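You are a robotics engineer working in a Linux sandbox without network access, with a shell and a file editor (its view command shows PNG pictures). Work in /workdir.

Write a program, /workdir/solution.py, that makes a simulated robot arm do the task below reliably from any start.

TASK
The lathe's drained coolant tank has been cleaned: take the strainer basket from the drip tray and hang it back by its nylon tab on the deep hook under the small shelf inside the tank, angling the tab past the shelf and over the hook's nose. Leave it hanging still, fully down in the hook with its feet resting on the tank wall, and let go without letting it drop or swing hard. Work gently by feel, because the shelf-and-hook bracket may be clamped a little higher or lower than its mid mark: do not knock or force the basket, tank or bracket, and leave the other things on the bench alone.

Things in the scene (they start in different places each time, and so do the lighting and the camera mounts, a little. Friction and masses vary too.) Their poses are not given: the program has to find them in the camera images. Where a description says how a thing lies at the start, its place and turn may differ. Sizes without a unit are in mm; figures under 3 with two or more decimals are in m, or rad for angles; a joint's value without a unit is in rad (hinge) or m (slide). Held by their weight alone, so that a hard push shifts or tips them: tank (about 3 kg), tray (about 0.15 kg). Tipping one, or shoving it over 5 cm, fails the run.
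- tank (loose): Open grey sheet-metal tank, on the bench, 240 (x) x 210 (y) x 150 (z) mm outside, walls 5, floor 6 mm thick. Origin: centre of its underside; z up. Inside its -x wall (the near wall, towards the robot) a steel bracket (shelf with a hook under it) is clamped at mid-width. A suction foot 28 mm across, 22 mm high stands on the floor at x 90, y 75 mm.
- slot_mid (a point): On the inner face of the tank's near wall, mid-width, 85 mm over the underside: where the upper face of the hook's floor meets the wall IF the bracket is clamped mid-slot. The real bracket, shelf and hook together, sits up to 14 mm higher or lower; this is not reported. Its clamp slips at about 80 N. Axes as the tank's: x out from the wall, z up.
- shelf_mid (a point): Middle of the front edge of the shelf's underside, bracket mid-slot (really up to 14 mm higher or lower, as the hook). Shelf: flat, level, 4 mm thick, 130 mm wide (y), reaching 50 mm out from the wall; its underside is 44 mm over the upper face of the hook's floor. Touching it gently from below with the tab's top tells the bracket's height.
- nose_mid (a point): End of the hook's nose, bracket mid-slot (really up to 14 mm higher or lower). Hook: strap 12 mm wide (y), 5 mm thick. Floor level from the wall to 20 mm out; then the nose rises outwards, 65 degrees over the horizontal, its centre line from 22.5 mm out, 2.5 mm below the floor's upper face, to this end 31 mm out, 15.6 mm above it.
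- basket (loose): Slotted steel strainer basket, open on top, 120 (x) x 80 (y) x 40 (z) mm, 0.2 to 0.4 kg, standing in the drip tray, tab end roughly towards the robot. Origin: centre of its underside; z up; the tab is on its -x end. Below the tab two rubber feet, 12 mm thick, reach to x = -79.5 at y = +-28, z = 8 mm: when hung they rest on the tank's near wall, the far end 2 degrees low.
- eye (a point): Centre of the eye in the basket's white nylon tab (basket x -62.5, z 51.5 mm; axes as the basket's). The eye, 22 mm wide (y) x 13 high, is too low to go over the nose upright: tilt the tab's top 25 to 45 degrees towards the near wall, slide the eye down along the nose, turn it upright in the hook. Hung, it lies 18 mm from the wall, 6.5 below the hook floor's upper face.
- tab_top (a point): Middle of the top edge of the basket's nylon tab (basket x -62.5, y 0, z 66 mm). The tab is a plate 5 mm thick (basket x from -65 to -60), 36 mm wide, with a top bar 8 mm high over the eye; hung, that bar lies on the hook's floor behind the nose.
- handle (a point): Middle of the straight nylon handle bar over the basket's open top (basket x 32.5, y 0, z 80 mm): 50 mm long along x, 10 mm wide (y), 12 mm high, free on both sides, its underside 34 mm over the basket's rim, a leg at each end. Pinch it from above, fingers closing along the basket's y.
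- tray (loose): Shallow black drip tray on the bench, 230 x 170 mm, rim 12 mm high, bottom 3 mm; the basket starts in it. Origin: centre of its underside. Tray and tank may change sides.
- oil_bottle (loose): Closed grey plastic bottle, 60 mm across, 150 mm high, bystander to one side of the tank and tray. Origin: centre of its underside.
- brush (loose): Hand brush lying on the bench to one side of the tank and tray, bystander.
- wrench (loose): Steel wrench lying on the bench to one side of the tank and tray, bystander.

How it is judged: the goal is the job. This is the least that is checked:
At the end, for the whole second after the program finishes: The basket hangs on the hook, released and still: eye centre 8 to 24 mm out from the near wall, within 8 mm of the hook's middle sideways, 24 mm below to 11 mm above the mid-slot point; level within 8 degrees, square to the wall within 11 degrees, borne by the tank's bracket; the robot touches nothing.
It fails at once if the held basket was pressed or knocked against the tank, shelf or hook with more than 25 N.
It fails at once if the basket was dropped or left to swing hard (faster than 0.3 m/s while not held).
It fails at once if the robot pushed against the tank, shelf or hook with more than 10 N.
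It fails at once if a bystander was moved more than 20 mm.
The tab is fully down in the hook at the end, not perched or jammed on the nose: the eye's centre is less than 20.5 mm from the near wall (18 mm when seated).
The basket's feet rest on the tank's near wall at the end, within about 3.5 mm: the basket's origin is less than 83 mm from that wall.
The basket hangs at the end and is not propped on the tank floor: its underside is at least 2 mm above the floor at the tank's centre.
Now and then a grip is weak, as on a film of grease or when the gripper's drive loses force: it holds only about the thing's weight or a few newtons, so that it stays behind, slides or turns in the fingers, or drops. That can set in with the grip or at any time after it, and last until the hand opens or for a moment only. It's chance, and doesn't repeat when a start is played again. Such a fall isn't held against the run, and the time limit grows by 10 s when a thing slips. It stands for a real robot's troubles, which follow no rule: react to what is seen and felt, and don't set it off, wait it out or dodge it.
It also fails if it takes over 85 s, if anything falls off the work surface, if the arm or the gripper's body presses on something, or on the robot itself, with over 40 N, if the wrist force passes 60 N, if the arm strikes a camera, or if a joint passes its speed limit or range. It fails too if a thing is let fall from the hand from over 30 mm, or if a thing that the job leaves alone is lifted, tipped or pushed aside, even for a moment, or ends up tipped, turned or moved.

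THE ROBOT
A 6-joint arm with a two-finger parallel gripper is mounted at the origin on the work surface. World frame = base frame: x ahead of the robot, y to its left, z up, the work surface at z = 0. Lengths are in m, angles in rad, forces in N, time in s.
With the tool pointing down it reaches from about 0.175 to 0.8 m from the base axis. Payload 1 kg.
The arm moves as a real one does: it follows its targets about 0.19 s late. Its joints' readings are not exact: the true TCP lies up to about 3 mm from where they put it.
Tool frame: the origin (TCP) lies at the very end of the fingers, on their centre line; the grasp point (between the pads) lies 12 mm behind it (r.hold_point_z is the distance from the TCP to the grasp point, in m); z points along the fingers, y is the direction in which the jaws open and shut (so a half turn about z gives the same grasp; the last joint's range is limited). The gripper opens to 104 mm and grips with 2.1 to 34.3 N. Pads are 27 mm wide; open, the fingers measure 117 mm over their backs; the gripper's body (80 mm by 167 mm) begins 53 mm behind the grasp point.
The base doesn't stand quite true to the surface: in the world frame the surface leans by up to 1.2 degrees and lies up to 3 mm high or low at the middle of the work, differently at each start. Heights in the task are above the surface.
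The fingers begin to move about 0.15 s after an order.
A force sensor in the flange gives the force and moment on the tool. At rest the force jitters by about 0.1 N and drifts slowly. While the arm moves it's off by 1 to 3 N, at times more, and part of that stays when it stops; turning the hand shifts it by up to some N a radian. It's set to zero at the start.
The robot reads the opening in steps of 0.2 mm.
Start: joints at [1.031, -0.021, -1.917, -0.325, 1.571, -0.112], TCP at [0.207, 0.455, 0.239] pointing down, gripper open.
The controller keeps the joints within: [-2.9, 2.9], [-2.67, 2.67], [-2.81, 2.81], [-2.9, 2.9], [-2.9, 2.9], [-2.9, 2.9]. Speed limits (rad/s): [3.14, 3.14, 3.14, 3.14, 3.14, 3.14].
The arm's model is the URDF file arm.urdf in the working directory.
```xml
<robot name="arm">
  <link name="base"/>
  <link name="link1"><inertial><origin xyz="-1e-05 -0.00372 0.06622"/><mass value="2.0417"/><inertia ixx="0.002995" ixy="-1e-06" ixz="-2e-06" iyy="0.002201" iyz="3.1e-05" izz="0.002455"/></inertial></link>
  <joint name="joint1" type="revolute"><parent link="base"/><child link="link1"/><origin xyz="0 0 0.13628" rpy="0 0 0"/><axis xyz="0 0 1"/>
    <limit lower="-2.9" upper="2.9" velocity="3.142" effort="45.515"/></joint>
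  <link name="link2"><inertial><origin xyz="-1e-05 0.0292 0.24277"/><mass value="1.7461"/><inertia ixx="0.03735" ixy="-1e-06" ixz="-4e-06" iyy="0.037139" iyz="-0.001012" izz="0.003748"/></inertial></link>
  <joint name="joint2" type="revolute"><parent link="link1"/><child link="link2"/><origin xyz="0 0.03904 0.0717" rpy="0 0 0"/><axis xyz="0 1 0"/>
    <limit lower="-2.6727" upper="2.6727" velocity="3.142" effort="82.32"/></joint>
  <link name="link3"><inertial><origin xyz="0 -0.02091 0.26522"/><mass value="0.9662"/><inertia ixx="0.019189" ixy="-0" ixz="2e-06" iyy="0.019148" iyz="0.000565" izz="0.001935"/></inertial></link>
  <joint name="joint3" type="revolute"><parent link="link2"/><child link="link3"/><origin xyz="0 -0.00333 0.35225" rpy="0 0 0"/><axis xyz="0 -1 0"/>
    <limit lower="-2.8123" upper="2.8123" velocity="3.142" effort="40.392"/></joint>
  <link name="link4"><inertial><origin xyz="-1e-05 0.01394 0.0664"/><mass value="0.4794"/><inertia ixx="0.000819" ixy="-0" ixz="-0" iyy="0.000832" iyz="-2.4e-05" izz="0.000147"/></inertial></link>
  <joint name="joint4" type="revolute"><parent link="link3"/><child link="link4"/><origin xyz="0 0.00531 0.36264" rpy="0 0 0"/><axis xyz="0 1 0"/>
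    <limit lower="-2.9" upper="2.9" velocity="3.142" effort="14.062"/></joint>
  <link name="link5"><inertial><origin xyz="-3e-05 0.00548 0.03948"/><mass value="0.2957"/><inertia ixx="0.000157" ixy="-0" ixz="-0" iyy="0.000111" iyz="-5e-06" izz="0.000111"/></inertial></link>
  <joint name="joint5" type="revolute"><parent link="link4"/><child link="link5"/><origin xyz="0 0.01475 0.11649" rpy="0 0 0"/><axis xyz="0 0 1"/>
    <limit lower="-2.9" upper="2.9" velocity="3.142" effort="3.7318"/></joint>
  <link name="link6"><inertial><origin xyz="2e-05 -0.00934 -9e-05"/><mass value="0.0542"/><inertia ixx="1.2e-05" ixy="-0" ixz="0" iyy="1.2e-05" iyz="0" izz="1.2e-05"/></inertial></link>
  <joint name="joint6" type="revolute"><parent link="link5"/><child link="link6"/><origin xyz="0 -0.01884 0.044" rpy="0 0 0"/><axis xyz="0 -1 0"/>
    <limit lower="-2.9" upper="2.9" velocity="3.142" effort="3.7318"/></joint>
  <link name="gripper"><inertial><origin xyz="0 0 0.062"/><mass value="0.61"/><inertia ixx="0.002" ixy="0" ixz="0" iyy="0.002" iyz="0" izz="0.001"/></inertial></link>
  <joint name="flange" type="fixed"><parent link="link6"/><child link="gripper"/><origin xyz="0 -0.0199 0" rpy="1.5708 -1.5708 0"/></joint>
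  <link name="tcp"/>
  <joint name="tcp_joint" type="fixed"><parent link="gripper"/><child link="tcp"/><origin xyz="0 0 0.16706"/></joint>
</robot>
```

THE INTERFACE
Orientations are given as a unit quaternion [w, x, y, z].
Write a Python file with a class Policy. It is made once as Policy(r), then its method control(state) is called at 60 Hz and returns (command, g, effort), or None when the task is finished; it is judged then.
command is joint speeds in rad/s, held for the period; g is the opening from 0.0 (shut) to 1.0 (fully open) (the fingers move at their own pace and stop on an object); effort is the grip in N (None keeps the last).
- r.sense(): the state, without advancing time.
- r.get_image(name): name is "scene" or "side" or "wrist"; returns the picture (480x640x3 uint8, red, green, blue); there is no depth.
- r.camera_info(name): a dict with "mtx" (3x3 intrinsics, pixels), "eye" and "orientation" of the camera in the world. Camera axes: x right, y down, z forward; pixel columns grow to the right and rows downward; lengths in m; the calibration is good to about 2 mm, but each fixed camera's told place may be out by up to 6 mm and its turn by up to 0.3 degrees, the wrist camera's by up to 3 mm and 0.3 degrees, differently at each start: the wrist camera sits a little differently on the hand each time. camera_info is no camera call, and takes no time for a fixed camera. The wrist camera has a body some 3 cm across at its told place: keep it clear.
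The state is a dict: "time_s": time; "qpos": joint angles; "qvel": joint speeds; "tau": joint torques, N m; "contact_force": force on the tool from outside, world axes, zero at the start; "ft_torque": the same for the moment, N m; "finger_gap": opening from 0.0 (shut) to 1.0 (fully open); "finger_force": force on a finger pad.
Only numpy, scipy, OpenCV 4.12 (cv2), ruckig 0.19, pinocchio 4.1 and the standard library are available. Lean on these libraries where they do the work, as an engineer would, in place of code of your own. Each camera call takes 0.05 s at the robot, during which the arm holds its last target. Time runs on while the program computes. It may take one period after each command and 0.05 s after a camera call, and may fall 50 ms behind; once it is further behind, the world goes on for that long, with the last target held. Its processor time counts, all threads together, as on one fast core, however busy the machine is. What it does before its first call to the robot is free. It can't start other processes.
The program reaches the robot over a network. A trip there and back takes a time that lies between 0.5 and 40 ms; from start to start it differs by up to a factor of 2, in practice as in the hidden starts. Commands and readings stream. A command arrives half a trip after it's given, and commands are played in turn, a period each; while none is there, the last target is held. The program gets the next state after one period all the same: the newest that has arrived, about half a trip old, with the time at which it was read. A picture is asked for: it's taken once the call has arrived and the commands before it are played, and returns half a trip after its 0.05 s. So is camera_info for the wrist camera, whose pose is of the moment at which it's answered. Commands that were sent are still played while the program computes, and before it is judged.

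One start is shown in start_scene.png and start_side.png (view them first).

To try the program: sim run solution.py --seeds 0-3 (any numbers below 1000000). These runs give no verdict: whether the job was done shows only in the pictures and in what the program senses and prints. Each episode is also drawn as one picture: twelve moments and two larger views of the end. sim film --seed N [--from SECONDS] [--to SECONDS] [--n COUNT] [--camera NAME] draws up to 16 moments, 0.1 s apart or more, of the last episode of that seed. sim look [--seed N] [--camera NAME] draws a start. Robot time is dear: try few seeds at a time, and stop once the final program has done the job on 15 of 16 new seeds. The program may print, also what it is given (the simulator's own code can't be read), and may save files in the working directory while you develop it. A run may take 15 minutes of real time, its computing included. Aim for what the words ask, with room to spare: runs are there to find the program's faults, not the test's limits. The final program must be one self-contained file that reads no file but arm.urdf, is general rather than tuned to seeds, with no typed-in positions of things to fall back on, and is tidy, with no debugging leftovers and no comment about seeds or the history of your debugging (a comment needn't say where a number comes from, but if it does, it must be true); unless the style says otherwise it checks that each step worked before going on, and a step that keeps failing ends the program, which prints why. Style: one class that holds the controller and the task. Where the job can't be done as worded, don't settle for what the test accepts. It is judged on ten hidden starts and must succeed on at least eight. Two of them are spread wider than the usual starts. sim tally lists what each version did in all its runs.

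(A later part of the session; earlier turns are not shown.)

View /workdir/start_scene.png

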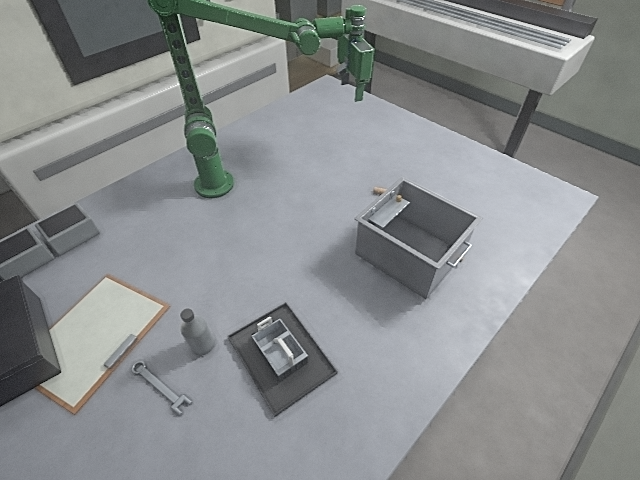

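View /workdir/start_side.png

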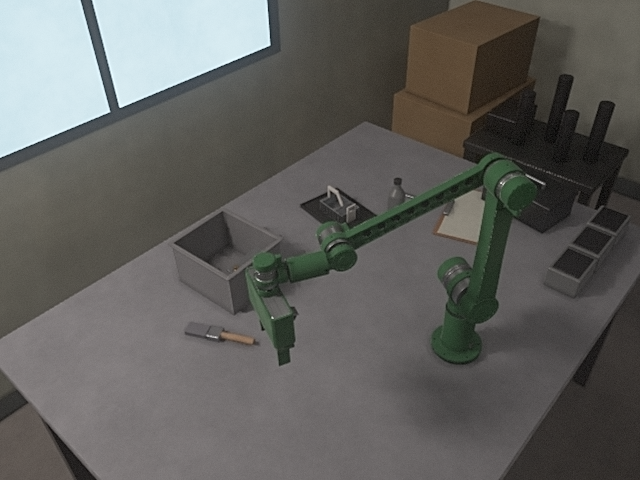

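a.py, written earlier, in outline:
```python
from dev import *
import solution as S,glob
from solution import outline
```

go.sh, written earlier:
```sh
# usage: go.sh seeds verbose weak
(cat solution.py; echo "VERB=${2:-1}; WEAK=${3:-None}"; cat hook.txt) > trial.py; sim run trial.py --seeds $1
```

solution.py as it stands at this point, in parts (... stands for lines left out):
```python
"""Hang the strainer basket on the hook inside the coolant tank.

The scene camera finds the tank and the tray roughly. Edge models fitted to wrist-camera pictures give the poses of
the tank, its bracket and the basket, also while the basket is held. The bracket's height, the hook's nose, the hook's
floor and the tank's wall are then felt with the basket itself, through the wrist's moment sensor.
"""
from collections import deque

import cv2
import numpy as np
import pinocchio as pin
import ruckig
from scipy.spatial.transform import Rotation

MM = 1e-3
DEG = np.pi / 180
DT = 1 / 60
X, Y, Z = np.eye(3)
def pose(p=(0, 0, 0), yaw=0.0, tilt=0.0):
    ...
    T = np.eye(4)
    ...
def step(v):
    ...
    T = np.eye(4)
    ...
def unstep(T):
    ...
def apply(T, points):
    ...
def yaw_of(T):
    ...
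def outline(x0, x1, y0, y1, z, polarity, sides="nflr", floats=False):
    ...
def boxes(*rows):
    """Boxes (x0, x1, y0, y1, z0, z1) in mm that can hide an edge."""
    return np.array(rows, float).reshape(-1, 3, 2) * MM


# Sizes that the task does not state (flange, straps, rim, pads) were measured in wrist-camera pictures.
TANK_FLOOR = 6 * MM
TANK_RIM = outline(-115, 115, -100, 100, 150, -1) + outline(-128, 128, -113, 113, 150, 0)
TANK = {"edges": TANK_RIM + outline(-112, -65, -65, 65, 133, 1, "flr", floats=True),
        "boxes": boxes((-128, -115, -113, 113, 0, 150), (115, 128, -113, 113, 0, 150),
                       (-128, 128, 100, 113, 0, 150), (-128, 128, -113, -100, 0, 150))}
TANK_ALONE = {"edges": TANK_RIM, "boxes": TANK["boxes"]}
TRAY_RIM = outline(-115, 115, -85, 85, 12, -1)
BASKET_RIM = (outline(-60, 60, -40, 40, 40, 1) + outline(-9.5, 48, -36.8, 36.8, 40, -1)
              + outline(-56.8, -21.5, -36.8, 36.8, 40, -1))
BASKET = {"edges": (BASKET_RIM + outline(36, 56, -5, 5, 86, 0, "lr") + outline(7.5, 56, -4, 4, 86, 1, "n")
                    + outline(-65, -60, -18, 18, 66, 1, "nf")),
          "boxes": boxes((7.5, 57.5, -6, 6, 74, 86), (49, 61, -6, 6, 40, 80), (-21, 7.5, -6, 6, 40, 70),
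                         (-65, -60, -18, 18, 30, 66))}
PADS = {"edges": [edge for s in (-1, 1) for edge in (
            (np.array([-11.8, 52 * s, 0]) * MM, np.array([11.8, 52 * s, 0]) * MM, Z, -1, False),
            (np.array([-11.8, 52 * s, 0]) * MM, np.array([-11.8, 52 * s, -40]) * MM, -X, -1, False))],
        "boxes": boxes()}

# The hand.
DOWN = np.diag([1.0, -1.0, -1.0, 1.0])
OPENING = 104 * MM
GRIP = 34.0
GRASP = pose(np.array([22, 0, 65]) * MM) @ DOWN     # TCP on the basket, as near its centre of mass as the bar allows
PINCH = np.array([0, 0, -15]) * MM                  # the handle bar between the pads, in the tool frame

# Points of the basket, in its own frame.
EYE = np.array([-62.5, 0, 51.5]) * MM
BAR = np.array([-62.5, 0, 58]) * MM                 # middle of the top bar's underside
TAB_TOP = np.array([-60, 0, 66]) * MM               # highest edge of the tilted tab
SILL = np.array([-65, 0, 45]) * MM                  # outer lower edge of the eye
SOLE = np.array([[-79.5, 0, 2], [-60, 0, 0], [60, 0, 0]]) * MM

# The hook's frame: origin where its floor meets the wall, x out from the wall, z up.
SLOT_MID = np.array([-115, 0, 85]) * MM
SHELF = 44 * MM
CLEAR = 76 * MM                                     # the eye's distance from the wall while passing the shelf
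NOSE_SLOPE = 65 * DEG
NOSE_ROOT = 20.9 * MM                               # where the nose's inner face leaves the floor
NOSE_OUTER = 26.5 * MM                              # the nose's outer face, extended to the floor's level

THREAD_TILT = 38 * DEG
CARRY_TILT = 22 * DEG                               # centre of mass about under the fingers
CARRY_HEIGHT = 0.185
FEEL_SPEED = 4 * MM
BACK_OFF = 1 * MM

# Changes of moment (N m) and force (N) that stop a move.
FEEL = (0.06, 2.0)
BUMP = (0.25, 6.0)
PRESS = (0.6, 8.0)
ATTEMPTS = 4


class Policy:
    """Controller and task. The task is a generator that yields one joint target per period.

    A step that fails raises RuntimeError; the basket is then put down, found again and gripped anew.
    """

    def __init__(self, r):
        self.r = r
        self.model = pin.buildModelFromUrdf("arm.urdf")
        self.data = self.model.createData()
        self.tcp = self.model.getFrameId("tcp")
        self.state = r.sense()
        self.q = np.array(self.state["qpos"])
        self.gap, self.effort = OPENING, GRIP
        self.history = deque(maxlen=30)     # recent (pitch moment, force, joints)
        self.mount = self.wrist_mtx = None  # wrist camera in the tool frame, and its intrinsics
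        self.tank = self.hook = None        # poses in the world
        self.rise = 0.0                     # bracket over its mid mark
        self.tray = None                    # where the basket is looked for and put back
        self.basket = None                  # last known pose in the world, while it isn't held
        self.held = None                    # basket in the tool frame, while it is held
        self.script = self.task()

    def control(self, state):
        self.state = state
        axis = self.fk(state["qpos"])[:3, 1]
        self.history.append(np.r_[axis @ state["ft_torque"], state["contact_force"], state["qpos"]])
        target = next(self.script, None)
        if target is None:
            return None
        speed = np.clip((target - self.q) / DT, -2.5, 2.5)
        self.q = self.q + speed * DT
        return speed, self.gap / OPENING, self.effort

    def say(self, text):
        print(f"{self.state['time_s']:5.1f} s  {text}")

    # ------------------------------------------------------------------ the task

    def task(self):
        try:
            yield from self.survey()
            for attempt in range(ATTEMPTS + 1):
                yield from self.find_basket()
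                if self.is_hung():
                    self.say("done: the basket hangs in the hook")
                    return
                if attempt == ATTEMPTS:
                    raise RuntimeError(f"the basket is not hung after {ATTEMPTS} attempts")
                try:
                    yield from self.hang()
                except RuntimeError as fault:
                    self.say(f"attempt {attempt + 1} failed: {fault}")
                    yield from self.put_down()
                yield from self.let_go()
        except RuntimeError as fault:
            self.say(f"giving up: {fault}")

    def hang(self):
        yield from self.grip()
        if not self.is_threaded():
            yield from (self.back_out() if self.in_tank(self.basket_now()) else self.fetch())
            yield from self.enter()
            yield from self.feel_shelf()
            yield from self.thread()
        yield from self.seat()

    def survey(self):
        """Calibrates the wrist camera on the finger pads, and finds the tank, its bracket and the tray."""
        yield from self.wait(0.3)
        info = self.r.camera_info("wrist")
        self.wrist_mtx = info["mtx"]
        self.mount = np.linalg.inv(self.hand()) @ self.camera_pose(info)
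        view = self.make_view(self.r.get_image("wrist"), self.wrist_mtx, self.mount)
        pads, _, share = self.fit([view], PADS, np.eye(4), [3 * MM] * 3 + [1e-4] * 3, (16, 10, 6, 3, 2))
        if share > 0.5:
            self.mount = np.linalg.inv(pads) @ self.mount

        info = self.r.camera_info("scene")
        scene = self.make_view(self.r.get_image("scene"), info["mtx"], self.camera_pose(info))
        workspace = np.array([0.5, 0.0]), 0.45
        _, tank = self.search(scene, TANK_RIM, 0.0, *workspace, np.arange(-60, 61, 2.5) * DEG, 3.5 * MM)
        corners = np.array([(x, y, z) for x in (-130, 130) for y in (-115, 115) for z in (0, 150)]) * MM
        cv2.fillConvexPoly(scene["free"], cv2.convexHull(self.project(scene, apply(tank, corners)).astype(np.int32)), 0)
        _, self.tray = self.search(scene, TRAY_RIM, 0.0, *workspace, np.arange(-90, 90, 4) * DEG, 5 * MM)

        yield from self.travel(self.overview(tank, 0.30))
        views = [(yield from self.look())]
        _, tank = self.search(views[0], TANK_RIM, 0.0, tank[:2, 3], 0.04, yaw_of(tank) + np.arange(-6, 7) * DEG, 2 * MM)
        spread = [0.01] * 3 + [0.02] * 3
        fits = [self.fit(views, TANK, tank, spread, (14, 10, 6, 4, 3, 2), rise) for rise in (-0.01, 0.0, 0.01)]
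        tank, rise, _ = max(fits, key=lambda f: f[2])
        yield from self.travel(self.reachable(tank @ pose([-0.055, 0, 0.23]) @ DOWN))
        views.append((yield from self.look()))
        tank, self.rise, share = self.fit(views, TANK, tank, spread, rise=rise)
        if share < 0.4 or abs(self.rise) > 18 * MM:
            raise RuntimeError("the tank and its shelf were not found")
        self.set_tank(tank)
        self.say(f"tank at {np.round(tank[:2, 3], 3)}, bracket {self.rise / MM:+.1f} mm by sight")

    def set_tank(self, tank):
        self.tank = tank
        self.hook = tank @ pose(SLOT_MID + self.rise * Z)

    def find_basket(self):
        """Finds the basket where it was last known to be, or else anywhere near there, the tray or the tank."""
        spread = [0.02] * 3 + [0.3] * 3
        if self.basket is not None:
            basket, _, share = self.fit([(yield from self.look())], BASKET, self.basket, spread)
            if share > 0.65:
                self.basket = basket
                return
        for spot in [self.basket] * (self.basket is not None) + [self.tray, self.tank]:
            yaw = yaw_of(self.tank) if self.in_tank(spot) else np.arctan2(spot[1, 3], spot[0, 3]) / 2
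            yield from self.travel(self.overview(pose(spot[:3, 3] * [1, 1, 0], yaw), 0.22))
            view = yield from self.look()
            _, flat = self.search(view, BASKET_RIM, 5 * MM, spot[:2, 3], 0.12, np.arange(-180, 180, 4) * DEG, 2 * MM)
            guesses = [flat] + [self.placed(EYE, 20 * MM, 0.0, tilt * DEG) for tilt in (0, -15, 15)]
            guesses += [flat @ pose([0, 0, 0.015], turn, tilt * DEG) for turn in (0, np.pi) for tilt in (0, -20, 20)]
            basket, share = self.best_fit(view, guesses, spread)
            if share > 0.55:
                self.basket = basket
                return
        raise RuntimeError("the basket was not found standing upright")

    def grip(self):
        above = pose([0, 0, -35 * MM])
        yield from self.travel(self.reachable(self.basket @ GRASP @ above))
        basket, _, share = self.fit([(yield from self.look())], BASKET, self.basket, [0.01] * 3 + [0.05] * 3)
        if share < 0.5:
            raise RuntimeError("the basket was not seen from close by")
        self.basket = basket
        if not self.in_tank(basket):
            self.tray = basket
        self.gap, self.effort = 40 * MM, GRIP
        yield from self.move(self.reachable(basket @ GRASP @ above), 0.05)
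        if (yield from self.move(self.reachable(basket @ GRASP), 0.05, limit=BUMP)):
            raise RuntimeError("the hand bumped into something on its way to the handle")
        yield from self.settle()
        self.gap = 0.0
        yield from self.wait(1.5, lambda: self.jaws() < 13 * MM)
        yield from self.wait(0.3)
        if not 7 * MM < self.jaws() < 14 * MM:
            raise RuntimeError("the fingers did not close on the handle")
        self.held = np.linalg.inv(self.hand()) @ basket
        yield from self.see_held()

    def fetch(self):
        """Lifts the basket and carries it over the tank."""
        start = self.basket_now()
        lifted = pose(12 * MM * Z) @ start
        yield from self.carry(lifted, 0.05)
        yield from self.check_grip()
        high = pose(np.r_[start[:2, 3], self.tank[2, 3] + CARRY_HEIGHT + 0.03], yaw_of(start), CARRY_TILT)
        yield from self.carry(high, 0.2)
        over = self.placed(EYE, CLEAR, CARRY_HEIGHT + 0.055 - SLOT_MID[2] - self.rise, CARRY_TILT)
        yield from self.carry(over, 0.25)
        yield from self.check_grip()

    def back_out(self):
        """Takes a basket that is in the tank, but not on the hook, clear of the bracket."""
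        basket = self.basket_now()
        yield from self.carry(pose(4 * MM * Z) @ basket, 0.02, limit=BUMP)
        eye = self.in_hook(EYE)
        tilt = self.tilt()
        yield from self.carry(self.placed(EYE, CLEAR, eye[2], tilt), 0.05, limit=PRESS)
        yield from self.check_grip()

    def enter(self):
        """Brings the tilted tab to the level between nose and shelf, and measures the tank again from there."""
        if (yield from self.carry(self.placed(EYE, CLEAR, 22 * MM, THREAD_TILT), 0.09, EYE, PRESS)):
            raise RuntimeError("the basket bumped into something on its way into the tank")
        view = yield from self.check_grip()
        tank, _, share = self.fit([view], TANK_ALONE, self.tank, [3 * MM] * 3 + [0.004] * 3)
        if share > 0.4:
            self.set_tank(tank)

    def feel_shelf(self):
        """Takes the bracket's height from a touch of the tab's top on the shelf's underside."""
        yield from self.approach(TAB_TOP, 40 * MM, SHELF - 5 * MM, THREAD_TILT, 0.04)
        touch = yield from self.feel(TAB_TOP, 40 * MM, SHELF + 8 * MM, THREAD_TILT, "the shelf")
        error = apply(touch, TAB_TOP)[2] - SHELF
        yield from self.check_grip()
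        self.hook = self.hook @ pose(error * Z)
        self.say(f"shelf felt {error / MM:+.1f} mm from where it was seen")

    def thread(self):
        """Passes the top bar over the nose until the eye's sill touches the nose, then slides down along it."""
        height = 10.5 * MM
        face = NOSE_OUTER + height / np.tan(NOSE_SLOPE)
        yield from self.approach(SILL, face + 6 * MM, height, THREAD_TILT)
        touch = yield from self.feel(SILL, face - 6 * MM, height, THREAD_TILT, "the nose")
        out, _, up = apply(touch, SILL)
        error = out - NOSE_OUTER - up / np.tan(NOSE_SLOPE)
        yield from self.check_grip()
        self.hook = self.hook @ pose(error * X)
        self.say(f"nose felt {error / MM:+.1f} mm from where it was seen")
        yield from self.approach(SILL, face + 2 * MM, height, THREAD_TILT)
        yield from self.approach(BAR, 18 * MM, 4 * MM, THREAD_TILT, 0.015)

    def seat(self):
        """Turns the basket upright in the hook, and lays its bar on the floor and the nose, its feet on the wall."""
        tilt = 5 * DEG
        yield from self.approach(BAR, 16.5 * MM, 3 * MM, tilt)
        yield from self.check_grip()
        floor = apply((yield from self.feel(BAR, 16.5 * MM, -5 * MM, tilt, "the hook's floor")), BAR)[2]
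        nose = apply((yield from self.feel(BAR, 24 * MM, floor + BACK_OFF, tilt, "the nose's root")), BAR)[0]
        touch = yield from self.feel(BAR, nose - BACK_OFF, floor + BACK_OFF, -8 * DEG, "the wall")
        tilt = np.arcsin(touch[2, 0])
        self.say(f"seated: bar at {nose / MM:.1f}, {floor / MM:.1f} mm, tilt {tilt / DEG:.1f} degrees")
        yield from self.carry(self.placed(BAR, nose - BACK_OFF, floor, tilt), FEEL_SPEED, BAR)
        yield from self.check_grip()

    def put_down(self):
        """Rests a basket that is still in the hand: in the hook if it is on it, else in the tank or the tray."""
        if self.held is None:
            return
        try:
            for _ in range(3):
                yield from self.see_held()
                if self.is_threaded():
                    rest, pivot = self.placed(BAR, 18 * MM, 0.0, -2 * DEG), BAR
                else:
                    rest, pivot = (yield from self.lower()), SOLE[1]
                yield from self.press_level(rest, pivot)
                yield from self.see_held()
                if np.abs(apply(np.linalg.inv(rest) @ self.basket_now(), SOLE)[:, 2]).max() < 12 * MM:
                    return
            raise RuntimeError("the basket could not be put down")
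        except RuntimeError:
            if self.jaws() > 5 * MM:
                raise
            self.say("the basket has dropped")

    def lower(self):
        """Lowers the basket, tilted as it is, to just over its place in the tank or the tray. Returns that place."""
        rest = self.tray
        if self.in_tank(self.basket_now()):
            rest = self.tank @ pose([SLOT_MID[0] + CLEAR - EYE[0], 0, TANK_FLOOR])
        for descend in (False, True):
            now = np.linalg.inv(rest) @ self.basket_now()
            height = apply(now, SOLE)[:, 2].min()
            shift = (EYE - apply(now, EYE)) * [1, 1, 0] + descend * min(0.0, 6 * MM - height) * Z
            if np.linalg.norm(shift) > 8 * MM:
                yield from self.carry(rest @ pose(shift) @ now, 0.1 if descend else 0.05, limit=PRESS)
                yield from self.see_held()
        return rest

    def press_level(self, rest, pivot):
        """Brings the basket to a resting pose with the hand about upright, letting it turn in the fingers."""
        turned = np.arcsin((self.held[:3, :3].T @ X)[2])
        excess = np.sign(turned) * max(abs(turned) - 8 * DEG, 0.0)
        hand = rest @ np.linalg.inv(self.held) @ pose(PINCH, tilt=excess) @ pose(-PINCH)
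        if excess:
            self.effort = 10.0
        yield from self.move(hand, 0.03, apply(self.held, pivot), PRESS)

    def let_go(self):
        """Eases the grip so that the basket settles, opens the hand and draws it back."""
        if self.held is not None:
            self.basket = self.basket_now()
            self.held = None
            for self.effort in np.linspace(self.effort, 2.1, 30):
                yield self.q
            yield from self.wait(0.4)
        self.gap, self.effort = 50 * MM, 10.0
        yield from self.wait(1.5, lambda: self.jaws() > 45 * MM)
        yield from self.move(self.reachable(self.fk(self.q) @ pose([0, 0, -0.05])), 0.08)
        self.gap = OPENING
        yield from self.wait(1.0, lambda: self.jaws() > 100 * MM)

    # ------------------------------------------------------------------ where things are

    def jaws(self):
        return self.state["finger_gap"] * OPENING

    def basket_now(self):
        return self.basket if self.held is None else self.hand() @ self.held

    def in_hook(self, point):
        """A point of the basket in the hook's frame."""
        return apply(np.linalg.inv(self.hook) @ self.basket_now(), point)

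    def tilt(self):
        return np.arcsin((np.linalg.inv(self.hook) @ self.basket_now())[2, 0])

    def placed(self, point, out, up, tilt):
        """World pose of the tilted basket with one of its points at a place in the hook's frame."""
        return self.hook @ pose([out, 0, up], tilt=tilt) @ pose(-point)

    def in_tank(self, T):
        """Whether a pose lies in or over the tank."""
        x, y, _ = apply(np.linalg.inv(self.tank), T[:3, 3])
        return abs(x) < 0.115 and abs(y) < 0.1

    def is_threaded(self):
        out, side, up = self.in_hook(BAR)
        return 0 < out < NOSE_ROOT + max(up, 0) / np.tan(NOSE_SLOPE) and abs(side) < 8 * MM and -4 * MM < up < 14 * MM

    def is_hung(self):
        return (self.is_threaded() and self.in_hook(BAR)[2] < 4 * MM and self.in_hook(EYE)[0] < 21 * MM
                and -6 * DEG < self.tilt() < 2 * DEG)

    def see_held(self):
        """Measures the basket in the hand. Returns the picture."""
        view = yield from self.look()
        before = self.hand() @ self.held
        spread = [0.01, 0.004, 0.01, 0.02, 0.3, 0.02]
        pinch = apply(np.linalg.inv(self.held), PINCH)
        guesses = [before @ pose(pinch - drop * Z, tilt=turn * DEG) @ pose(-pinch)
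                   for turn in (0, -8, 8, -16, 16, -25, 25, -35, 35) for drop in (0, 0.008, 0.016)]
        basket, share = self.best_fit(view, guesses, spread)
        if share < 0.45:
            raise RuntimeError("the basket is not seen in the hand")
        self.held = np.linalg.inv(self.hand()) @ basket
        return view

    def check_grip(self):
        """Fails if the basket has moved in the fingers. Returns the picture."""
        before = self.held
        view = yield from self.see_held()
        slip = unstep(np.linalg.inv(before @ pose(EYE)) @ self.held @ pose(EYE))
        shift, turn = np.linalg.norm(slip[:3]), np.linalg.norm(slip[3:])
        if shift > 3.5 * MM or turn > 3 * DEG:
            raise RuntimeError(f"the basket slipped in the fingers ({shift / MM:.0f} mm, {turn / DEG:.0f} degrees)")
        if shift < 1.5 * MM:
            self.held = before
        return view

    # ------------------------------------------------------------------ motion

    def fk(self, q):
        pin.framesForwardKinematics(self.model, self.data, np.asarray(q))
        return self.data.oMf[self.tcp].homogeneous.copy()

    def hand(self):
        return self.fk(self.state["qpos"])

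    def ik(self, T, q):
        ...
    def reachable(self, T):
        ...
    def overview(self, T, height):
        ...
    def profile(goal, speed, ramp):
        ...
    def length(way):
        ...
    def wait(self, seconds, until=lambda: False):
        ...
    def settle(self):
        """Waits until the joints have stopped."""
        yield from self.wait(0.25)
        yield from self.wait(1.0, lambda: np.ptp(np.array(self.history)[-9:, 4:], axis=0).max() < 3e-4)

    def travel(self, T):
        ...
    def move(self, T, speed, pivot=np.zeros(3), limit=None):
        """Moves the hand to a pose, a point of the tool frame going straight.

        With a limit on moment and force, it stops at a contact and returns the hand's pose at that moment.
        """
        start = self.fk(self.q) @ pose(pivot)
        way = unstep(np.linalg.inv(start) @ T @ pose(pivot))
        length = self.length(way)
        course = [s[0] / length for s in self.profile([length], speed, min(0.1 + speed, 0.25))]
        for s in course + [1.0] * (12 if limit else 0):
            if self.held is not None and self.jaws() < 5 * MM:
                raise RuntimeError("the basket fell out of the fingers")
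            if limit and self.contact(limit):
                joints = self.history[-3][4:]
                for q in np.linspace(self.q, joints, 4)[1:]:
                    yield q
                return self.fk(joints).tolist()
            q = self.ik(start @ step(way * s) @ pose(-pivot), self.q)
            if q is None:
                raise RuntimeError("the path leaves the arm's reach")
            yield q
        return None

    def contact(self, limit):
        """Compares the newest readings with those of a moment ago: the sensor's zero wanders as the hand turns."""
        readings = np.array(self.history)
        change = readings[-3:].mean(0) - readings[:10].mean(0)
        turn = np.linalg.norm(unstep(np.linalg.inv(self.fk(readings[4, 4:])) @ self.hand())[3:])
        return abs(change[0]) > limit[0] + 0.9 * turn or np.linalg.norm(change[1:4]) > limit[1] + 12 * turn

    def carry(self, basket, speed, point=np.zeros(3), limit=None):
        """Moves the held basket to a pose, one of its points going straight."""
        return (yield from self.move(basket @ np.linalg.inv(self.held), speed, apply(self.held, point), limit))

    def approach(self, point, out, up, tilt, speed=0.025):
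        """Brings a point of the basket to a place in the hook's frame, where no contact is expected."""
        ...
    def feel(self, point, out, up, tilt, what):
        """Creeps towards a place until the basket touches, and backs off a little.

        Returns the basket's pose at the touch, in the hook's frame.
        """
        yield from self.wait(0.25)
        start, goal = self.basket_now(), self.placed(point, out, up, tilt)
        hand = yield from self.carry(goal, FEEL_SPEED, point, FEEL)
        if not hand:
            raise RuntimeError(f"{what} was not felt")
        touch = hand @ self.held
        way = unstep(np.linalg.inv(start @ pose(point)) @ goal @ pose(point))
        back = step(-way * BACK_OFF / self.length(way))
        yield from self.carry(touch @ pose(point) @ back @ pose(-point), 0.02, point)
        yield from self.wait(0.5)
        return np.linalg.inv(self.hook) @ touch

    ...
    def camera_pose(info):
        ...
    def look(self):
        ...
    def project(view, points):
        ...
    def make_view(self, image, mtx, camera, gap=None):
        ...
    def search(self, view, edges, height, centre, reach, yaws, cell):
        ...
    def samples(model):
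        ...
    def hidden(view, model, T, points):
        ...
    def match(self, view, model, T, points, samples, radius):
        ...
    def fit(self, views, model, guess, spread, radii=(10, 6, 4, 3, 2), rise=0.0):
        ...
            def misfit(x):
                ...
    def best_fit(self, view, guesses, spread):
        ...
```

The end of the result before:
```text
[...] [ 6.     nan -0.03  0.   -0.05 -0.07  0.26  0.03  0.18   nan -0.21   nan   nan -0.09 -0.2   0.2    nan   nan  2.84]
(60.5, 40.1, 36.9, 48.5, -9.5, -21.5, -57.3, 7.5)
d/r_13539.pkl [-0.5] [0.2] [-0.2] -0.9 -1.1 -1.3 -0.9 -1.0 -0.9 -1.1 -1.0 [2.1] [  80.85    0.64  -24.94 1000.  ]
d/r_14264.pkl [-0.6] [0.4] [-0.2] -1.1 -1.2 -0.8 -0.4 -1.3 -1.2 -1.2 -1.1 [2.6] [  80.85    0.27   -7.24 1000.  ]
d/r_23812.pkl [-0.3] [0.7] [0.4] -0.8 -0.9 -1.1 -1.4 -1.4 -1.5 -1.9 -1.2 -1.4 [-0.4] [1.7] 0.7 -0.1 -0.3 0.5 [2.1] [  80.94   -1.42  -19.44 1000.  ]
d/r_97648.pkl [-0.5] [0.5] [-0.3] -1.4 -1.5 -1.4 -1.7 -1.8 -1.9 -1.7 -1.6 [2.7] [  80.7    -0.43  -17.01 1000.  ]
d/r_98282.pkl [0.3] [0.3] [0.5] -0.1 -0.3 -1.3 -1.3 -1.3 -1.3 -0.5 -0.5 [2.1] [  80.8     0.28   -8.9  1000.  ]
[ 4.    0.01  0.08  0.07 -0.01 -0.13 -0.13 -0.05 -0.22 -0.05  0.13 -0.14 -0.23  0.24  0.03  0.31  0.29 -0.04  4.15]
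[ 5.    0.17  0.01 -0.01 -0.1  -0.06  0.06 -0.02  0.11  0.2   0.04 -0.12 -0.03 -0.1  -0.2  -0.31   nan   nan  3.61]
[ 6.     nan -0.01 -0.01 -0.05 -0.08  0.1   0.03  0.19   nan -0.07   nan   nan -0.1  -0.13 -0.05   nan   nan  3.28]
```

```bash
cd /workdir; python - <<'E'
exec(open('ed.py').read())
between("BASKET_RIM =","BASKET =",'''BASKET_RIM = (outline(-60.5, 60.5, -40.1, 40.1, 40, 1) + outline(-9.5, 48.5, -36.9, 36.9, 40, -1)
              + outline(-57.3, -21.5, -36.9, 36.9, 40, -1))
''')
rep("from collections import deque\n","from collections import deque\nfrom itertools import product\n")
rep("GRIP = 34.0\n","GRIP, LIGHT_GRIP = 34.0, 2.1\n")
rep("\n\n# Points of the basket",'''
BODY = np.array([(x, y, z) for x in np.linspace(-40, 40, 9) for y in np.linspace(-83.5, 83.5, 18)
                 for z in (-64.5, -80, -95)]) * MM  # the lower part of the gripper's body

# Points of the basket''')
rep("SOLE =","MIDDLE = np.array([0, 0, 40]) * MM                  # middle of the rim\nFAR_RIM = np.array([55, 0, 40]) * MM\nSOLE =")
rep("BACK_OFF = 1 * MM","BACK_OFF = 2 * MM")
rep("        self.tray = None ","        self.rise_felt = False\n        self.tray = None ")
rep("            yield from self.feel_shelf()\n","            if not self.rise_felt:\n                yield from self.feel_shelf()\n")
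between("    def grip(self):","    def fetch(",'''    def grip(self):
        """Takes a close look at the basket and pinches its handle."""
        above = pose([0, 0, -35 * MM])
        yield from self.travel(self.grasp_pose() @ above)
        standing = np.linalg.inv(self.tank) @ self.basket
        guess, spread = self.basket, [0.01] * 3 + [0.05] * 3
        if standing[2, 2] > np.cos(1.5 * DEG):
            guess, spread = self.tank @ pose(standing[:3, 3], yaw_of(standing)), [0.01] * 3 + [0.002, 0.002, 0.05]
        basket, _, share = self.fit([(yield from self.look())], BASKET, guess, spread)
        if share < 0.45:
            raise RuntimeError("the basket was not seen from close by")
        self.basket = basket
        if self.home is None:
            self.home = basket
        grasp = self.grasp_pose()
        self.gap, self.effort = 60 * MM, GRIP
        yield from self.move(grasp @ above, 0.06)
        if (yield from self.move(grasp, 0.05, limit=BUMP)):
            raise RuntimeError("the hand bumped into something on its way to the handle")
        self.gap = 0.0
        yield from self.wait(1.5, lambda: self.jaws() < 13 * MM)
        yield from self.wait(0.2)
        if not 7 * MM < self.jaws() < 14 * MM:
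            raise RuntimeError("the fingers did not close on the handle")
        seen = DOWN @ np.linalg.inv(self.hand()) @ basket
        bar = np.array([20, 0, 80]) * MM
        self.held = DOWN @ pose(apply(seen, bar) * [1, 0, 1], tilt=np.arcsin(seen[2, 0])) @ pose(-bar)
        far_wall_hides_it = self.in_tank(basket) and self.in_hook(MIDDLE)[0] > 0.15
        if not far_wall_hides_it:
            yield from self.see_held()

    def grasp_pose(self):
        """Hand pose on the handle, shifted or turned a little where the gripper's body would meet the tank."""
        shifts = product((0, -4, -8), (0, 5, -5, 10, -10, 16, -16), (0, 8, -8, 16, -16, 24, -24))
        for x, y, yaw in sorted(shifts, key=np.linalg.norm):
            hand = self.reachable(self.basket @ GRASP @ pose([x * MM, y * MM, 0], yaw * DEG))
            body = apply(np.linalg.inv(self.tank) @ hand, BODY)[:, None]
            outside = np.maximum(TANK["boxes"][..., 0] - body, body - TANK["boxes"][..., 1])
            if outside.max(2).min() > 4 * MM:
                return hand
        raise RuntimeError("the tank's wall leaves the hand no room at the handle")

''')
rep("        self.tray = None                    # where the basket is looked for and put back\n","        self.tray = None\n        self.home = None                    # the basket's pose in the tray\n")
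rep("        rest = self.tray\n","        rest = self.home\n")
between("    def feel_shelf(","    def put_down(",'''    def feel_shelf(self):
        """Takes the bracket's height from a touch of the tab's top on the shelf's underside."""
        yield from self.approach(TAB_TOP, 40 * MM, SHELF - 5 * MM, THREAD_TILT, 0.04)
        touch = yield from self.feel(TAB_TOP, 40 * MM, SHELF + 8 * MM, THREAD_TILT, "the shelf")
        error = apply(touch, TAB_TOP)[2] - GIVE - SHELF
        yield from self.check_grip()
        self.say(f"shelf felt {error / MM:+.1f} mm from where it was seen")
        if error < -4 * MM:
            raise RuntimeError("the touch came too early to be the shelf")
        self.rise += error
        self.set_tank(self.tank)

    def thread(self):
        """Passes the top bar over the nose until the eye's sill touches the nose, then slides down along it."""
        height = 10.5 * MM
        face = NOSE_OUTER + height / np.tan(NOSE_SLOPE)
        yield from self.approach(SILL, face + 6 * MM, height, THREAD_TILT, 0.03)
        touch = yield from self.feel(SILL, face - 5 * MM, height, THREAD_TILT, "the nose")
        out, _, up = apply(touch, SILL)
        error = out - NOSE_OUTER - up / np.tan(NOSE_SLOPE)
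        yield from self.check_grip()
        self.say(f"nose felt {error / MM:+.1f} mm from where it was seen")
        if error > 4.5 * MM:
            raise RuntimeError("the tab met the nose beside its eye")
        self.rise_felt = True
        self.hook = self.hook @ pose(error * X)
        yield from self.approach(BAR, 18.5 * MM, 5 * MM, THREAD_TILT, 0.015)

    def seat(self):
        """Turns the basket upright in the hook, and lays its bar on the floor and the nose, its feet on the wall."""
        tilt = 4.5 * DEG
        yield from self.approach(BAR, 16.5 * MM, 3 * MM, tilt)
        yield from self.check_grip()
        floor = apply((yield from self.feel(BAR, 16.5 * MM, -6 * MM, tilt, "the hook's floor")), BAR)[2]
        nose = apply((yield from self.feel(BAR, 25 * MM, floor + BACK_OFF, tilt, "the nose's root")), BAR)[0]
        touch = yield from self.feel(BAR, nose - BACK_OFF, floor + BACK_OFF, -8 * DEG, "the wall")
        tilt = np.arcsin(touch[2, 0])
        self.say(f"floor felt at {floor / MM:+.1f} mm, nose's root at {nose / MM:.1f} mm, wall at {tilt / DEG:+.1f} degrees")
        yield from self.carry(self.placed(BAR, nose - BACK_OFF, floor + GIVE, tilt), 0.008, BAR)
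        yield from self.check_grip()

''')
rep("BACK_OFF = 2 * MM\n","BACK_OFF = 2 * MM\nGIVE = 0.6 * MM                                     # how far arm and grip yield before a touch is felt\n")
rep('''        try:
            for _ in range(3):
                yield from self.see_held()
                if self.is_threaded():
                    rest, pivot = self.placed(BAR, 18 * MM, 0.0, -2 * DEG), BAR''','''        try:
            yield from self.see_held()
            for _ in range(3):
                if self.is_threaded():
                    rest, pivot = self.placed(BAR, 18 * MM, 0.5 * MM, 0.0), BAR''')
rep("[:, 2]).max() < 12 * MM:","[:, 2]).max() < 8 * MM:")
rep('''            self.say("the basket has dropped")
''','''            self.say("the basket has dropped")
            self.basket, self.held = self.basket_now(), None
''')
between("    def let_go(","    # ------------------------------------------------------------------ where",'''    def let_go(self):
        """Eases the grip and slides the pads down so that the basket settles, then opens the hand and draws it back."""
        if self.held is not None:
            self.basket, self.held = self.basket_now(), None
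            for effort in np.linspace(self.effort, LIGHT_GRIP, 20):
                self.effort = effort
                yield self.q
            yield from self.wait(0.15)
            yield from self.move(pose(-5 * MM * Z) @ self.fk(self.q), 0.008, limit=PRESS)
        self.gap = 50 * MM
        yield from self.wait(1.5, lambda: self.jaws() > 45 * MM)
        yield from self.move(self.reachable(self.fk(self.q) @ pose([0, 0, -0.06])), 0.1)
        self.gap = OPENING
        yield from self.wait(1.0, lambda: self.jaws() > 100 * MM)

''')
between("    def is_threaded(","    def see_held(",'''    def is_threaded(self):
        """Whether the tab's top bar lies behind the nose."""
        out, side, up = self.in_hook(BAR)
        behind = 0 < out < min(NOSE_ROOT + max(up, 0) / np.tan(NOSE_SLOPE), 28 * MM)
        return behind and abs(side) < 8 * MM and -6 * MM < up < 19 * MM

    def is_hung(self):
        """Hung, the middle of the rim lies 80 mm from the wall and 20 mm below the hook's floor."""
        out, _, up = self.in_hook(MIDDLE)
        square = abs(yaw_of(np.linalg.inv(self.hook) @ self.basket)) < 5 * DEG
        return (self.is_threaded() and square and 77 * MM < out < 82 * MM and -24 * MM < up < -16 * MM
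                and -5 * DEG < self.tilt() < 1.5 * DEG)

''')
rep('''        """Measures the basket in the hand. Returns the picture."""
        view = yield from self.look()
''','''        """Measures the basket in the hand. Returns the picture."""
        view = yield from self.look()
        self.check_jaws()
''')
rep('''            if self.held is not None and self.jaws() < 5 * MM:
                raise RuntimeError("the basket fell out of the fingers")
''','''            self.check_jaws()
''')
between("    def check_grip(","    # ------------------------------------------------------------------ motion",'''    def check_grip(self):
        """Fails if the basket has moved in the fingers, as its far rim shows most clearly. Returns the picture."""
        before = self.held
        view = yield from self.see_held()
        shift = np.linalg.norm(apply(self.held, FAR_RIM) - apply(before, FAR_RIM))
        turn = np.linalg.norm(unstep(np.linalg.inv(before) @ self.held)[3:])
        if shift > 3 * MM or turn > 5 * DEG:
            raise RuntimeError(f"the basket slipped in the fingers ({shift / MM:.0f} mm, {turn / DEG:.0f} degrees)")
        if shift < 1 * MM:
            self.held = before
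        return view

    def check_jaws(self):
        if self.held is not None and self.jaws() < 5 * MM:
            raise RuntimeError("the basket fell out of the fingers")

''')
rep("    def see_held(self):","    def see_held(self, pitch_spread=0.3):")
rep("0.02, 0.3, 0.02]\n        pinch","0.02, pitch_spread, 0.02]\n        pinch")
rep('''hides_it:
            yield from self.see_held()''','''hides_it:
            yield from self.see_held(0.004)''')
rep('''        for s in course + [1.0] * (12 if limit else 0):''','''        first = np.array(self.history)[-8:].mean(0)
        for s in course + [1.0] * (12 if limit else 0):''')
rep("if limit and self.contact(limit):","if limit and (self.loaded(np.array(self.history)[:10].mean(0), limit) or self.loaded(first, 2 * limit)):")
between("    def contact(self","    def carry(",'''    def loaded(self, earlier, limit):
        """Whether moment or force differ from an earlier reading by more than the hand's turning explains."""
        change = np.array(self.history)[-3:].mean(0) - earlier
        turn = np.linalg.norm(unstep(np.linalg.inv(self.fk(earlier[4:])) @ self.hand())[3:])
        return abs(change[0]) > limit[0] + 1.2 * turn or np.linalg.norm(change[1:4]) > limit[1] + 12 * turn

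''')
rep("if limit and (","if guarded and (")
rep("(12 if limit else 0)","(12 if guarded else 0)")
rep("        first = np.array","        guarded = limit is not None\n        first = np.array")
for k in ("FEEL = (0.06, 2.0)","BUMP = (0.25, 6.0)","PRESS = (0.6, 8.0)"): rep(k,k.replace("= (","= np.array([").replace(")","])"))
rep("        yield from self.wait(0.25)\n        start, goal","        yield from self.wait(0.2)\n        start, goal")
save()
h=open('hook.txt').read()
h=h.replace("    def control(",'''    def grasp_pose(s):
        o=super().grasp_pose()
        body = apply(np.linalg.inv(s.tank) @ o, BODY)[:, None]
        c = np.maximum(TANK["boxes"][..., 0] - body, body - TANK["boxes"][..., 1]).max(2).min()
        if c<.04: print('      clearance',round(c*1e3),np.round(unstep(np.linalg.inv(s.basket@GRASP)@o)*[1e3,1e3,1e3,57,57,57]))
        return o
    def control(''')
h=h.replace("'origin',","'mid',np.round(s.in_hook(MIDDLE)*1e3,1),'origin',").replace("if VERB and name!='BASKET'","if name=='PADS' or VERB and name=='TANK_ALONE'").replace("pose(EYE))@o[0]@pose(EYE)","pose(FAR_RIM))@o[0]@pose(FAR_RIM)")
open('hook.txt','w').write(h)
E
bash go.sh 4-7 1
```

```text
seed 4: ran (46.62 s, 0.47 s of it while the program computed)
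  peaks (forces smoothed over 0.04 s; joint_speed as a share of its limit): {'wrist_N': 6.46, 'joint_speed': 0.32}
  printed:
    tag 23812
          fit PADS [-0.1 -0.7  2.6  0.  -0.  -0. ] 0.0 0.97
      4.6 s  tank at [0.642 0.094], bracket -0.2 mm by sight
          6.4 best 1 [ 0.8 -0.9  1.1  0.1 -0.  -1.7] 0.96
          clearance 36 [ 0.  0.  0.  0. -0. -0.]
          clearance 35 [ 0. -0.  0. -0. -0. -0.]
          11.6 best 1 [-0.1  0.1 -0.6  0.1  0.   0.1] 0.96
          12.8 best 1 [ 0.  -0.  -0.1 -0.   0.2 -0. ] 0.97
          16.6 best 1 [-0.1 -0.1  0.3  0.2  0.1 -0.1] 0.84
          19.1 best 1 [ 0.   0.  -0.3 -0.1  0.5  0.1] 0.91
          fit TANK_ALONE [-0.3 -0.1  0.8  0.1  0.   0. ] 0.0 0.94
          23.9 best 1 [-0.  -0.   0.4 -0.1 -0.3  0.1] 0.95
     23.9 s  shelf felt +0.1 mm from where it was seen
          28.0 best 1 [ 0.  -0.1  0.5 -0.2 -0.4  0.1] 0.94
     28.0 s  nose felt +0.8 mm from where it was seen
          32.5 best 1 [ 0.2 -0.1  0.6 -0.  -1.1 -0.3] 0.81
     40.2 s  floor felt at -0.4 mm, nose's root at 19.4 mm, wall at -1.0 degrees
          41.5 best 1 [ 0.2 -0.1  0.8 -0.1  0.2 -0. ] 0.9
          eye(hook) [18.2  0.1 -6.5] eye(slot) [19.1  0.1 -6.6] mid [ 80.3   0.1 -20.3] origin 79.7 ypr [ 0.   2.1 -0.1]
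     45.2 s  done: the basket hangs in the hook
seed 5: ran (48.3 s, 0.44 s of it while the program computed)
  peaks (forces smoothed over 0.04 s; joint_speed as a share of its limit): {'wrist_N': 7.52, 'joint_speed': 0.32}
  printed:
    tag 03984
          fit PADS [ 1.4 -0.1  1.6 -0.   0.   0. ] 0.0 0.94
      5.4 s  tank at [ 0.678 -0.206], bracket +5.2 mm by sight
          7.2 best 1 [-0.2 -1.4 -0.5  0.8 -0.6 -0.4] 0.94
          12.6 best 1 [-0.1 -0.1 -0.3  0.2  0.  -0.1] 0.97
          13.9 best 1 [ 0.  -0.1 -0.1 -0.   0.1 -0.1] 0.95
          18.3 best 1 [ 0.3 -0.1  0.9 -0.  -0.6 -0.2] 0.86
          20.8 best 1 [ 0.3 -0.1  1.4 -0.3 -0.5 -0.1] 0.95
          fit TANK_ALONE [-0.2  0.7  0.4  0.   0.  -0.1] 0.0 0.9
          25.8 best 1 [ 0.1 -0.1  0.3 -0.1 -0.2 -0. ] 0.92
     25.8 s  shelf felt +0.2 mm from where it was seen
          30.0 best 1 [ 0.1 -0.1  0.2 -0.1 -0.2 -0. ] 0.93
     30.0 s  nose felt +0.6 mm from where it was seen
          34.4 best 1 [-0.2  0.1 -1.4  0.3  0.6 -0. ] 0.99
     42.0 s  floor felt at -0.7 mm, nose's root at 19.4 mm, wall at -1.0 degrees
          43.2 best 1 [ 0.   0.   0.1  0.1 -0.   0. ] 0.98
          eye(hook) [18.4 -0.3 -6.8] eye(slot) [19.  -0.3 -1.5] mid [ 80.3  -0.4 -21.3] origin 79.0 ypr [-0.   2.7 -0.2]
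     46.9 s  done: the basket hangs in the hook
seed 6: ran (47.51 s, 0.42 s of it while the program computed)
  peaks (forces smoothed over 0.04 s; joint_speed as a share of its limit): {'wrist_N': 6.89, 'joint_speed': 0.32}
  printed:
    tag 11629
          fit PADS [-0.8  0.2 -1.7  0.   0.  -0. ] 0.0 1.0
      4.9 s  tank at [0.616 0.167], bracket +6.6 mm by sight
          6.7 best 1 [ 0.5 -2.3 -1.   0.5  0.1 -1.6] 0.95
          11.8 best 1 [-0.1  0.3 -0.2 -0.4 -0.   0.2] 0.94
          13.1 best 1 [ 0.  -0.3 -0.1  0.7 -0.  -0.2] 0.97
          17.2 best 1 [-0.4 -0.2 -1.1  0.2  0.7 -0.2] 0.83
          19.7 best 1 [ 0.1 -0.  -0.1  0.2  0.1  0. ] 0.87
          fit TANK_ALONE [-0.1 -0.1  0.7  0.   0.  -0. ] 0.0 0.95
          24.9 best 1 [ 0.4 -0.   1.2  0.2 -0.9  0.1] 0.92
     24.9 s  shelf felt +1.3 mm from where it was seen
          29.1 best 1 [ 0.  -0.   0.   0.1 -0.  -0. ] 0.92
     29.1 s  nose felt +0.8 mm from where it was seen
          33.5 best 1 [-0.1  0.  -0.2 -0.1  0.5  0.1] 0.91
     41.2 s  floor felt at -0.9 mm, nose's root at 19.3 mm, wall at -0.8 degrees
          42.4 best 1 [ 0.   0.  -0.1 -0.1  0.4  0.1] 0.94
          eye(hook) [18.3  0.1 -7.1] eye(slot) [19.1  0.1  0.8] mid [ 80.3   0.  -20.8] origin 79.7 ypr [-0.   2.   0.1]
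     46.1 s  done: the basket hangs in the hook
seed 7: ran (59.34 s, 0.52 s of it while the program computed)
  peaks (forces smoothed over 0.04 s; joint_speed as a share of its limit): {'wrist_N': 6.43, 'joint_speed': 0.32}
  printed:
    tag 83545
          fit PADS [-0.8 -1.5 -0.2  0.  -0.  -0. ] 0.0 1.0
      5.5 s  tank at [ 0.499 -0.222], bracket -14.0 mm by sight
          7.5 best 1 [ 0.1 -0.6  3.9  0.8 -1.  -0.1] 0.99
          12.5 best 1 [ 0.1  0.3  0.3  0.3 -0.   0.1] 0.84
          14.0 best 2 [ 5.8 -0.1  3.8 -0.2 -7.6 -0. ] 0.9
     14.0 s  attempt 1 failed: the basket slipped in the fingers (7 mm, 8 degrees)
          14.4 best 1 [ 0.  -0.   0.1 -0.  -0.1 -0. ] 0.89
          15.8 best 1 [ 0.   0.2 -0.2  0.2 -0.1  0.1] 0.84
          23.4 best 1 [ 0.   0.3  0.1  0.3 -0.   0.1] 0.85
          24.7 best 1 [ 0.1 -0.   0.3 -0.  -0.4  0. ] 0.83
          29.4 best 1 [ 0.1 -0.1  0.  -0.2  0.1  0. ] 0.96
          32.1 best 1 [ 0.1 -0.1  0.6 -0.2 -0.4  0. ] 0.88
          fit TANK_ALONE [-0.2  0.3  1.1  0.   0.  -0. ] 0.0 0.83
          37.0 best 1 [ 0.2 -0.1  1.  -0.2 -0.7 -0. ] 0.9
     37.0 s  shelf felt +1.3 mm from where it was seen
          41.0 best 1 [ 0.  -0.   0.  -0.  -0.1  0. ] 0.92
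     41.0 s  nose felt +1.1 mm from where it was seen
          45.5 best 1 [-0.3 -0.  -1.3 -0.1  1.  -0.1] 0.9
     53.1 s  floor felt at -0.5 mm, nose's root at 19.2 mm, wall at -1.1 degrees
          54.2 best 1 [ 0.1 -0.   0.4 -0.1 -0.3  0. ] 0.95
          eye(hook) [17.9 -0.5 -7.5] eye(slot) [ 19.1  -0.5 -20.3] mid [ 80.   -0.6 -21.1] origin 79.8 ypr [-0.1  1.9 -0.2]
     57.9 s  done: the basket hangs in the hook
seed 4 drawn, picture: /workdir/pics/film_16_4.png
seed 5 drawn, picture: /workdir/pics/film_16_5.png
seed 6 drawn, picture: /workdir/pics/film_16_6.png
seed 7 drawn, picture: /workdir/pics/film_16_7.png
4 run
```

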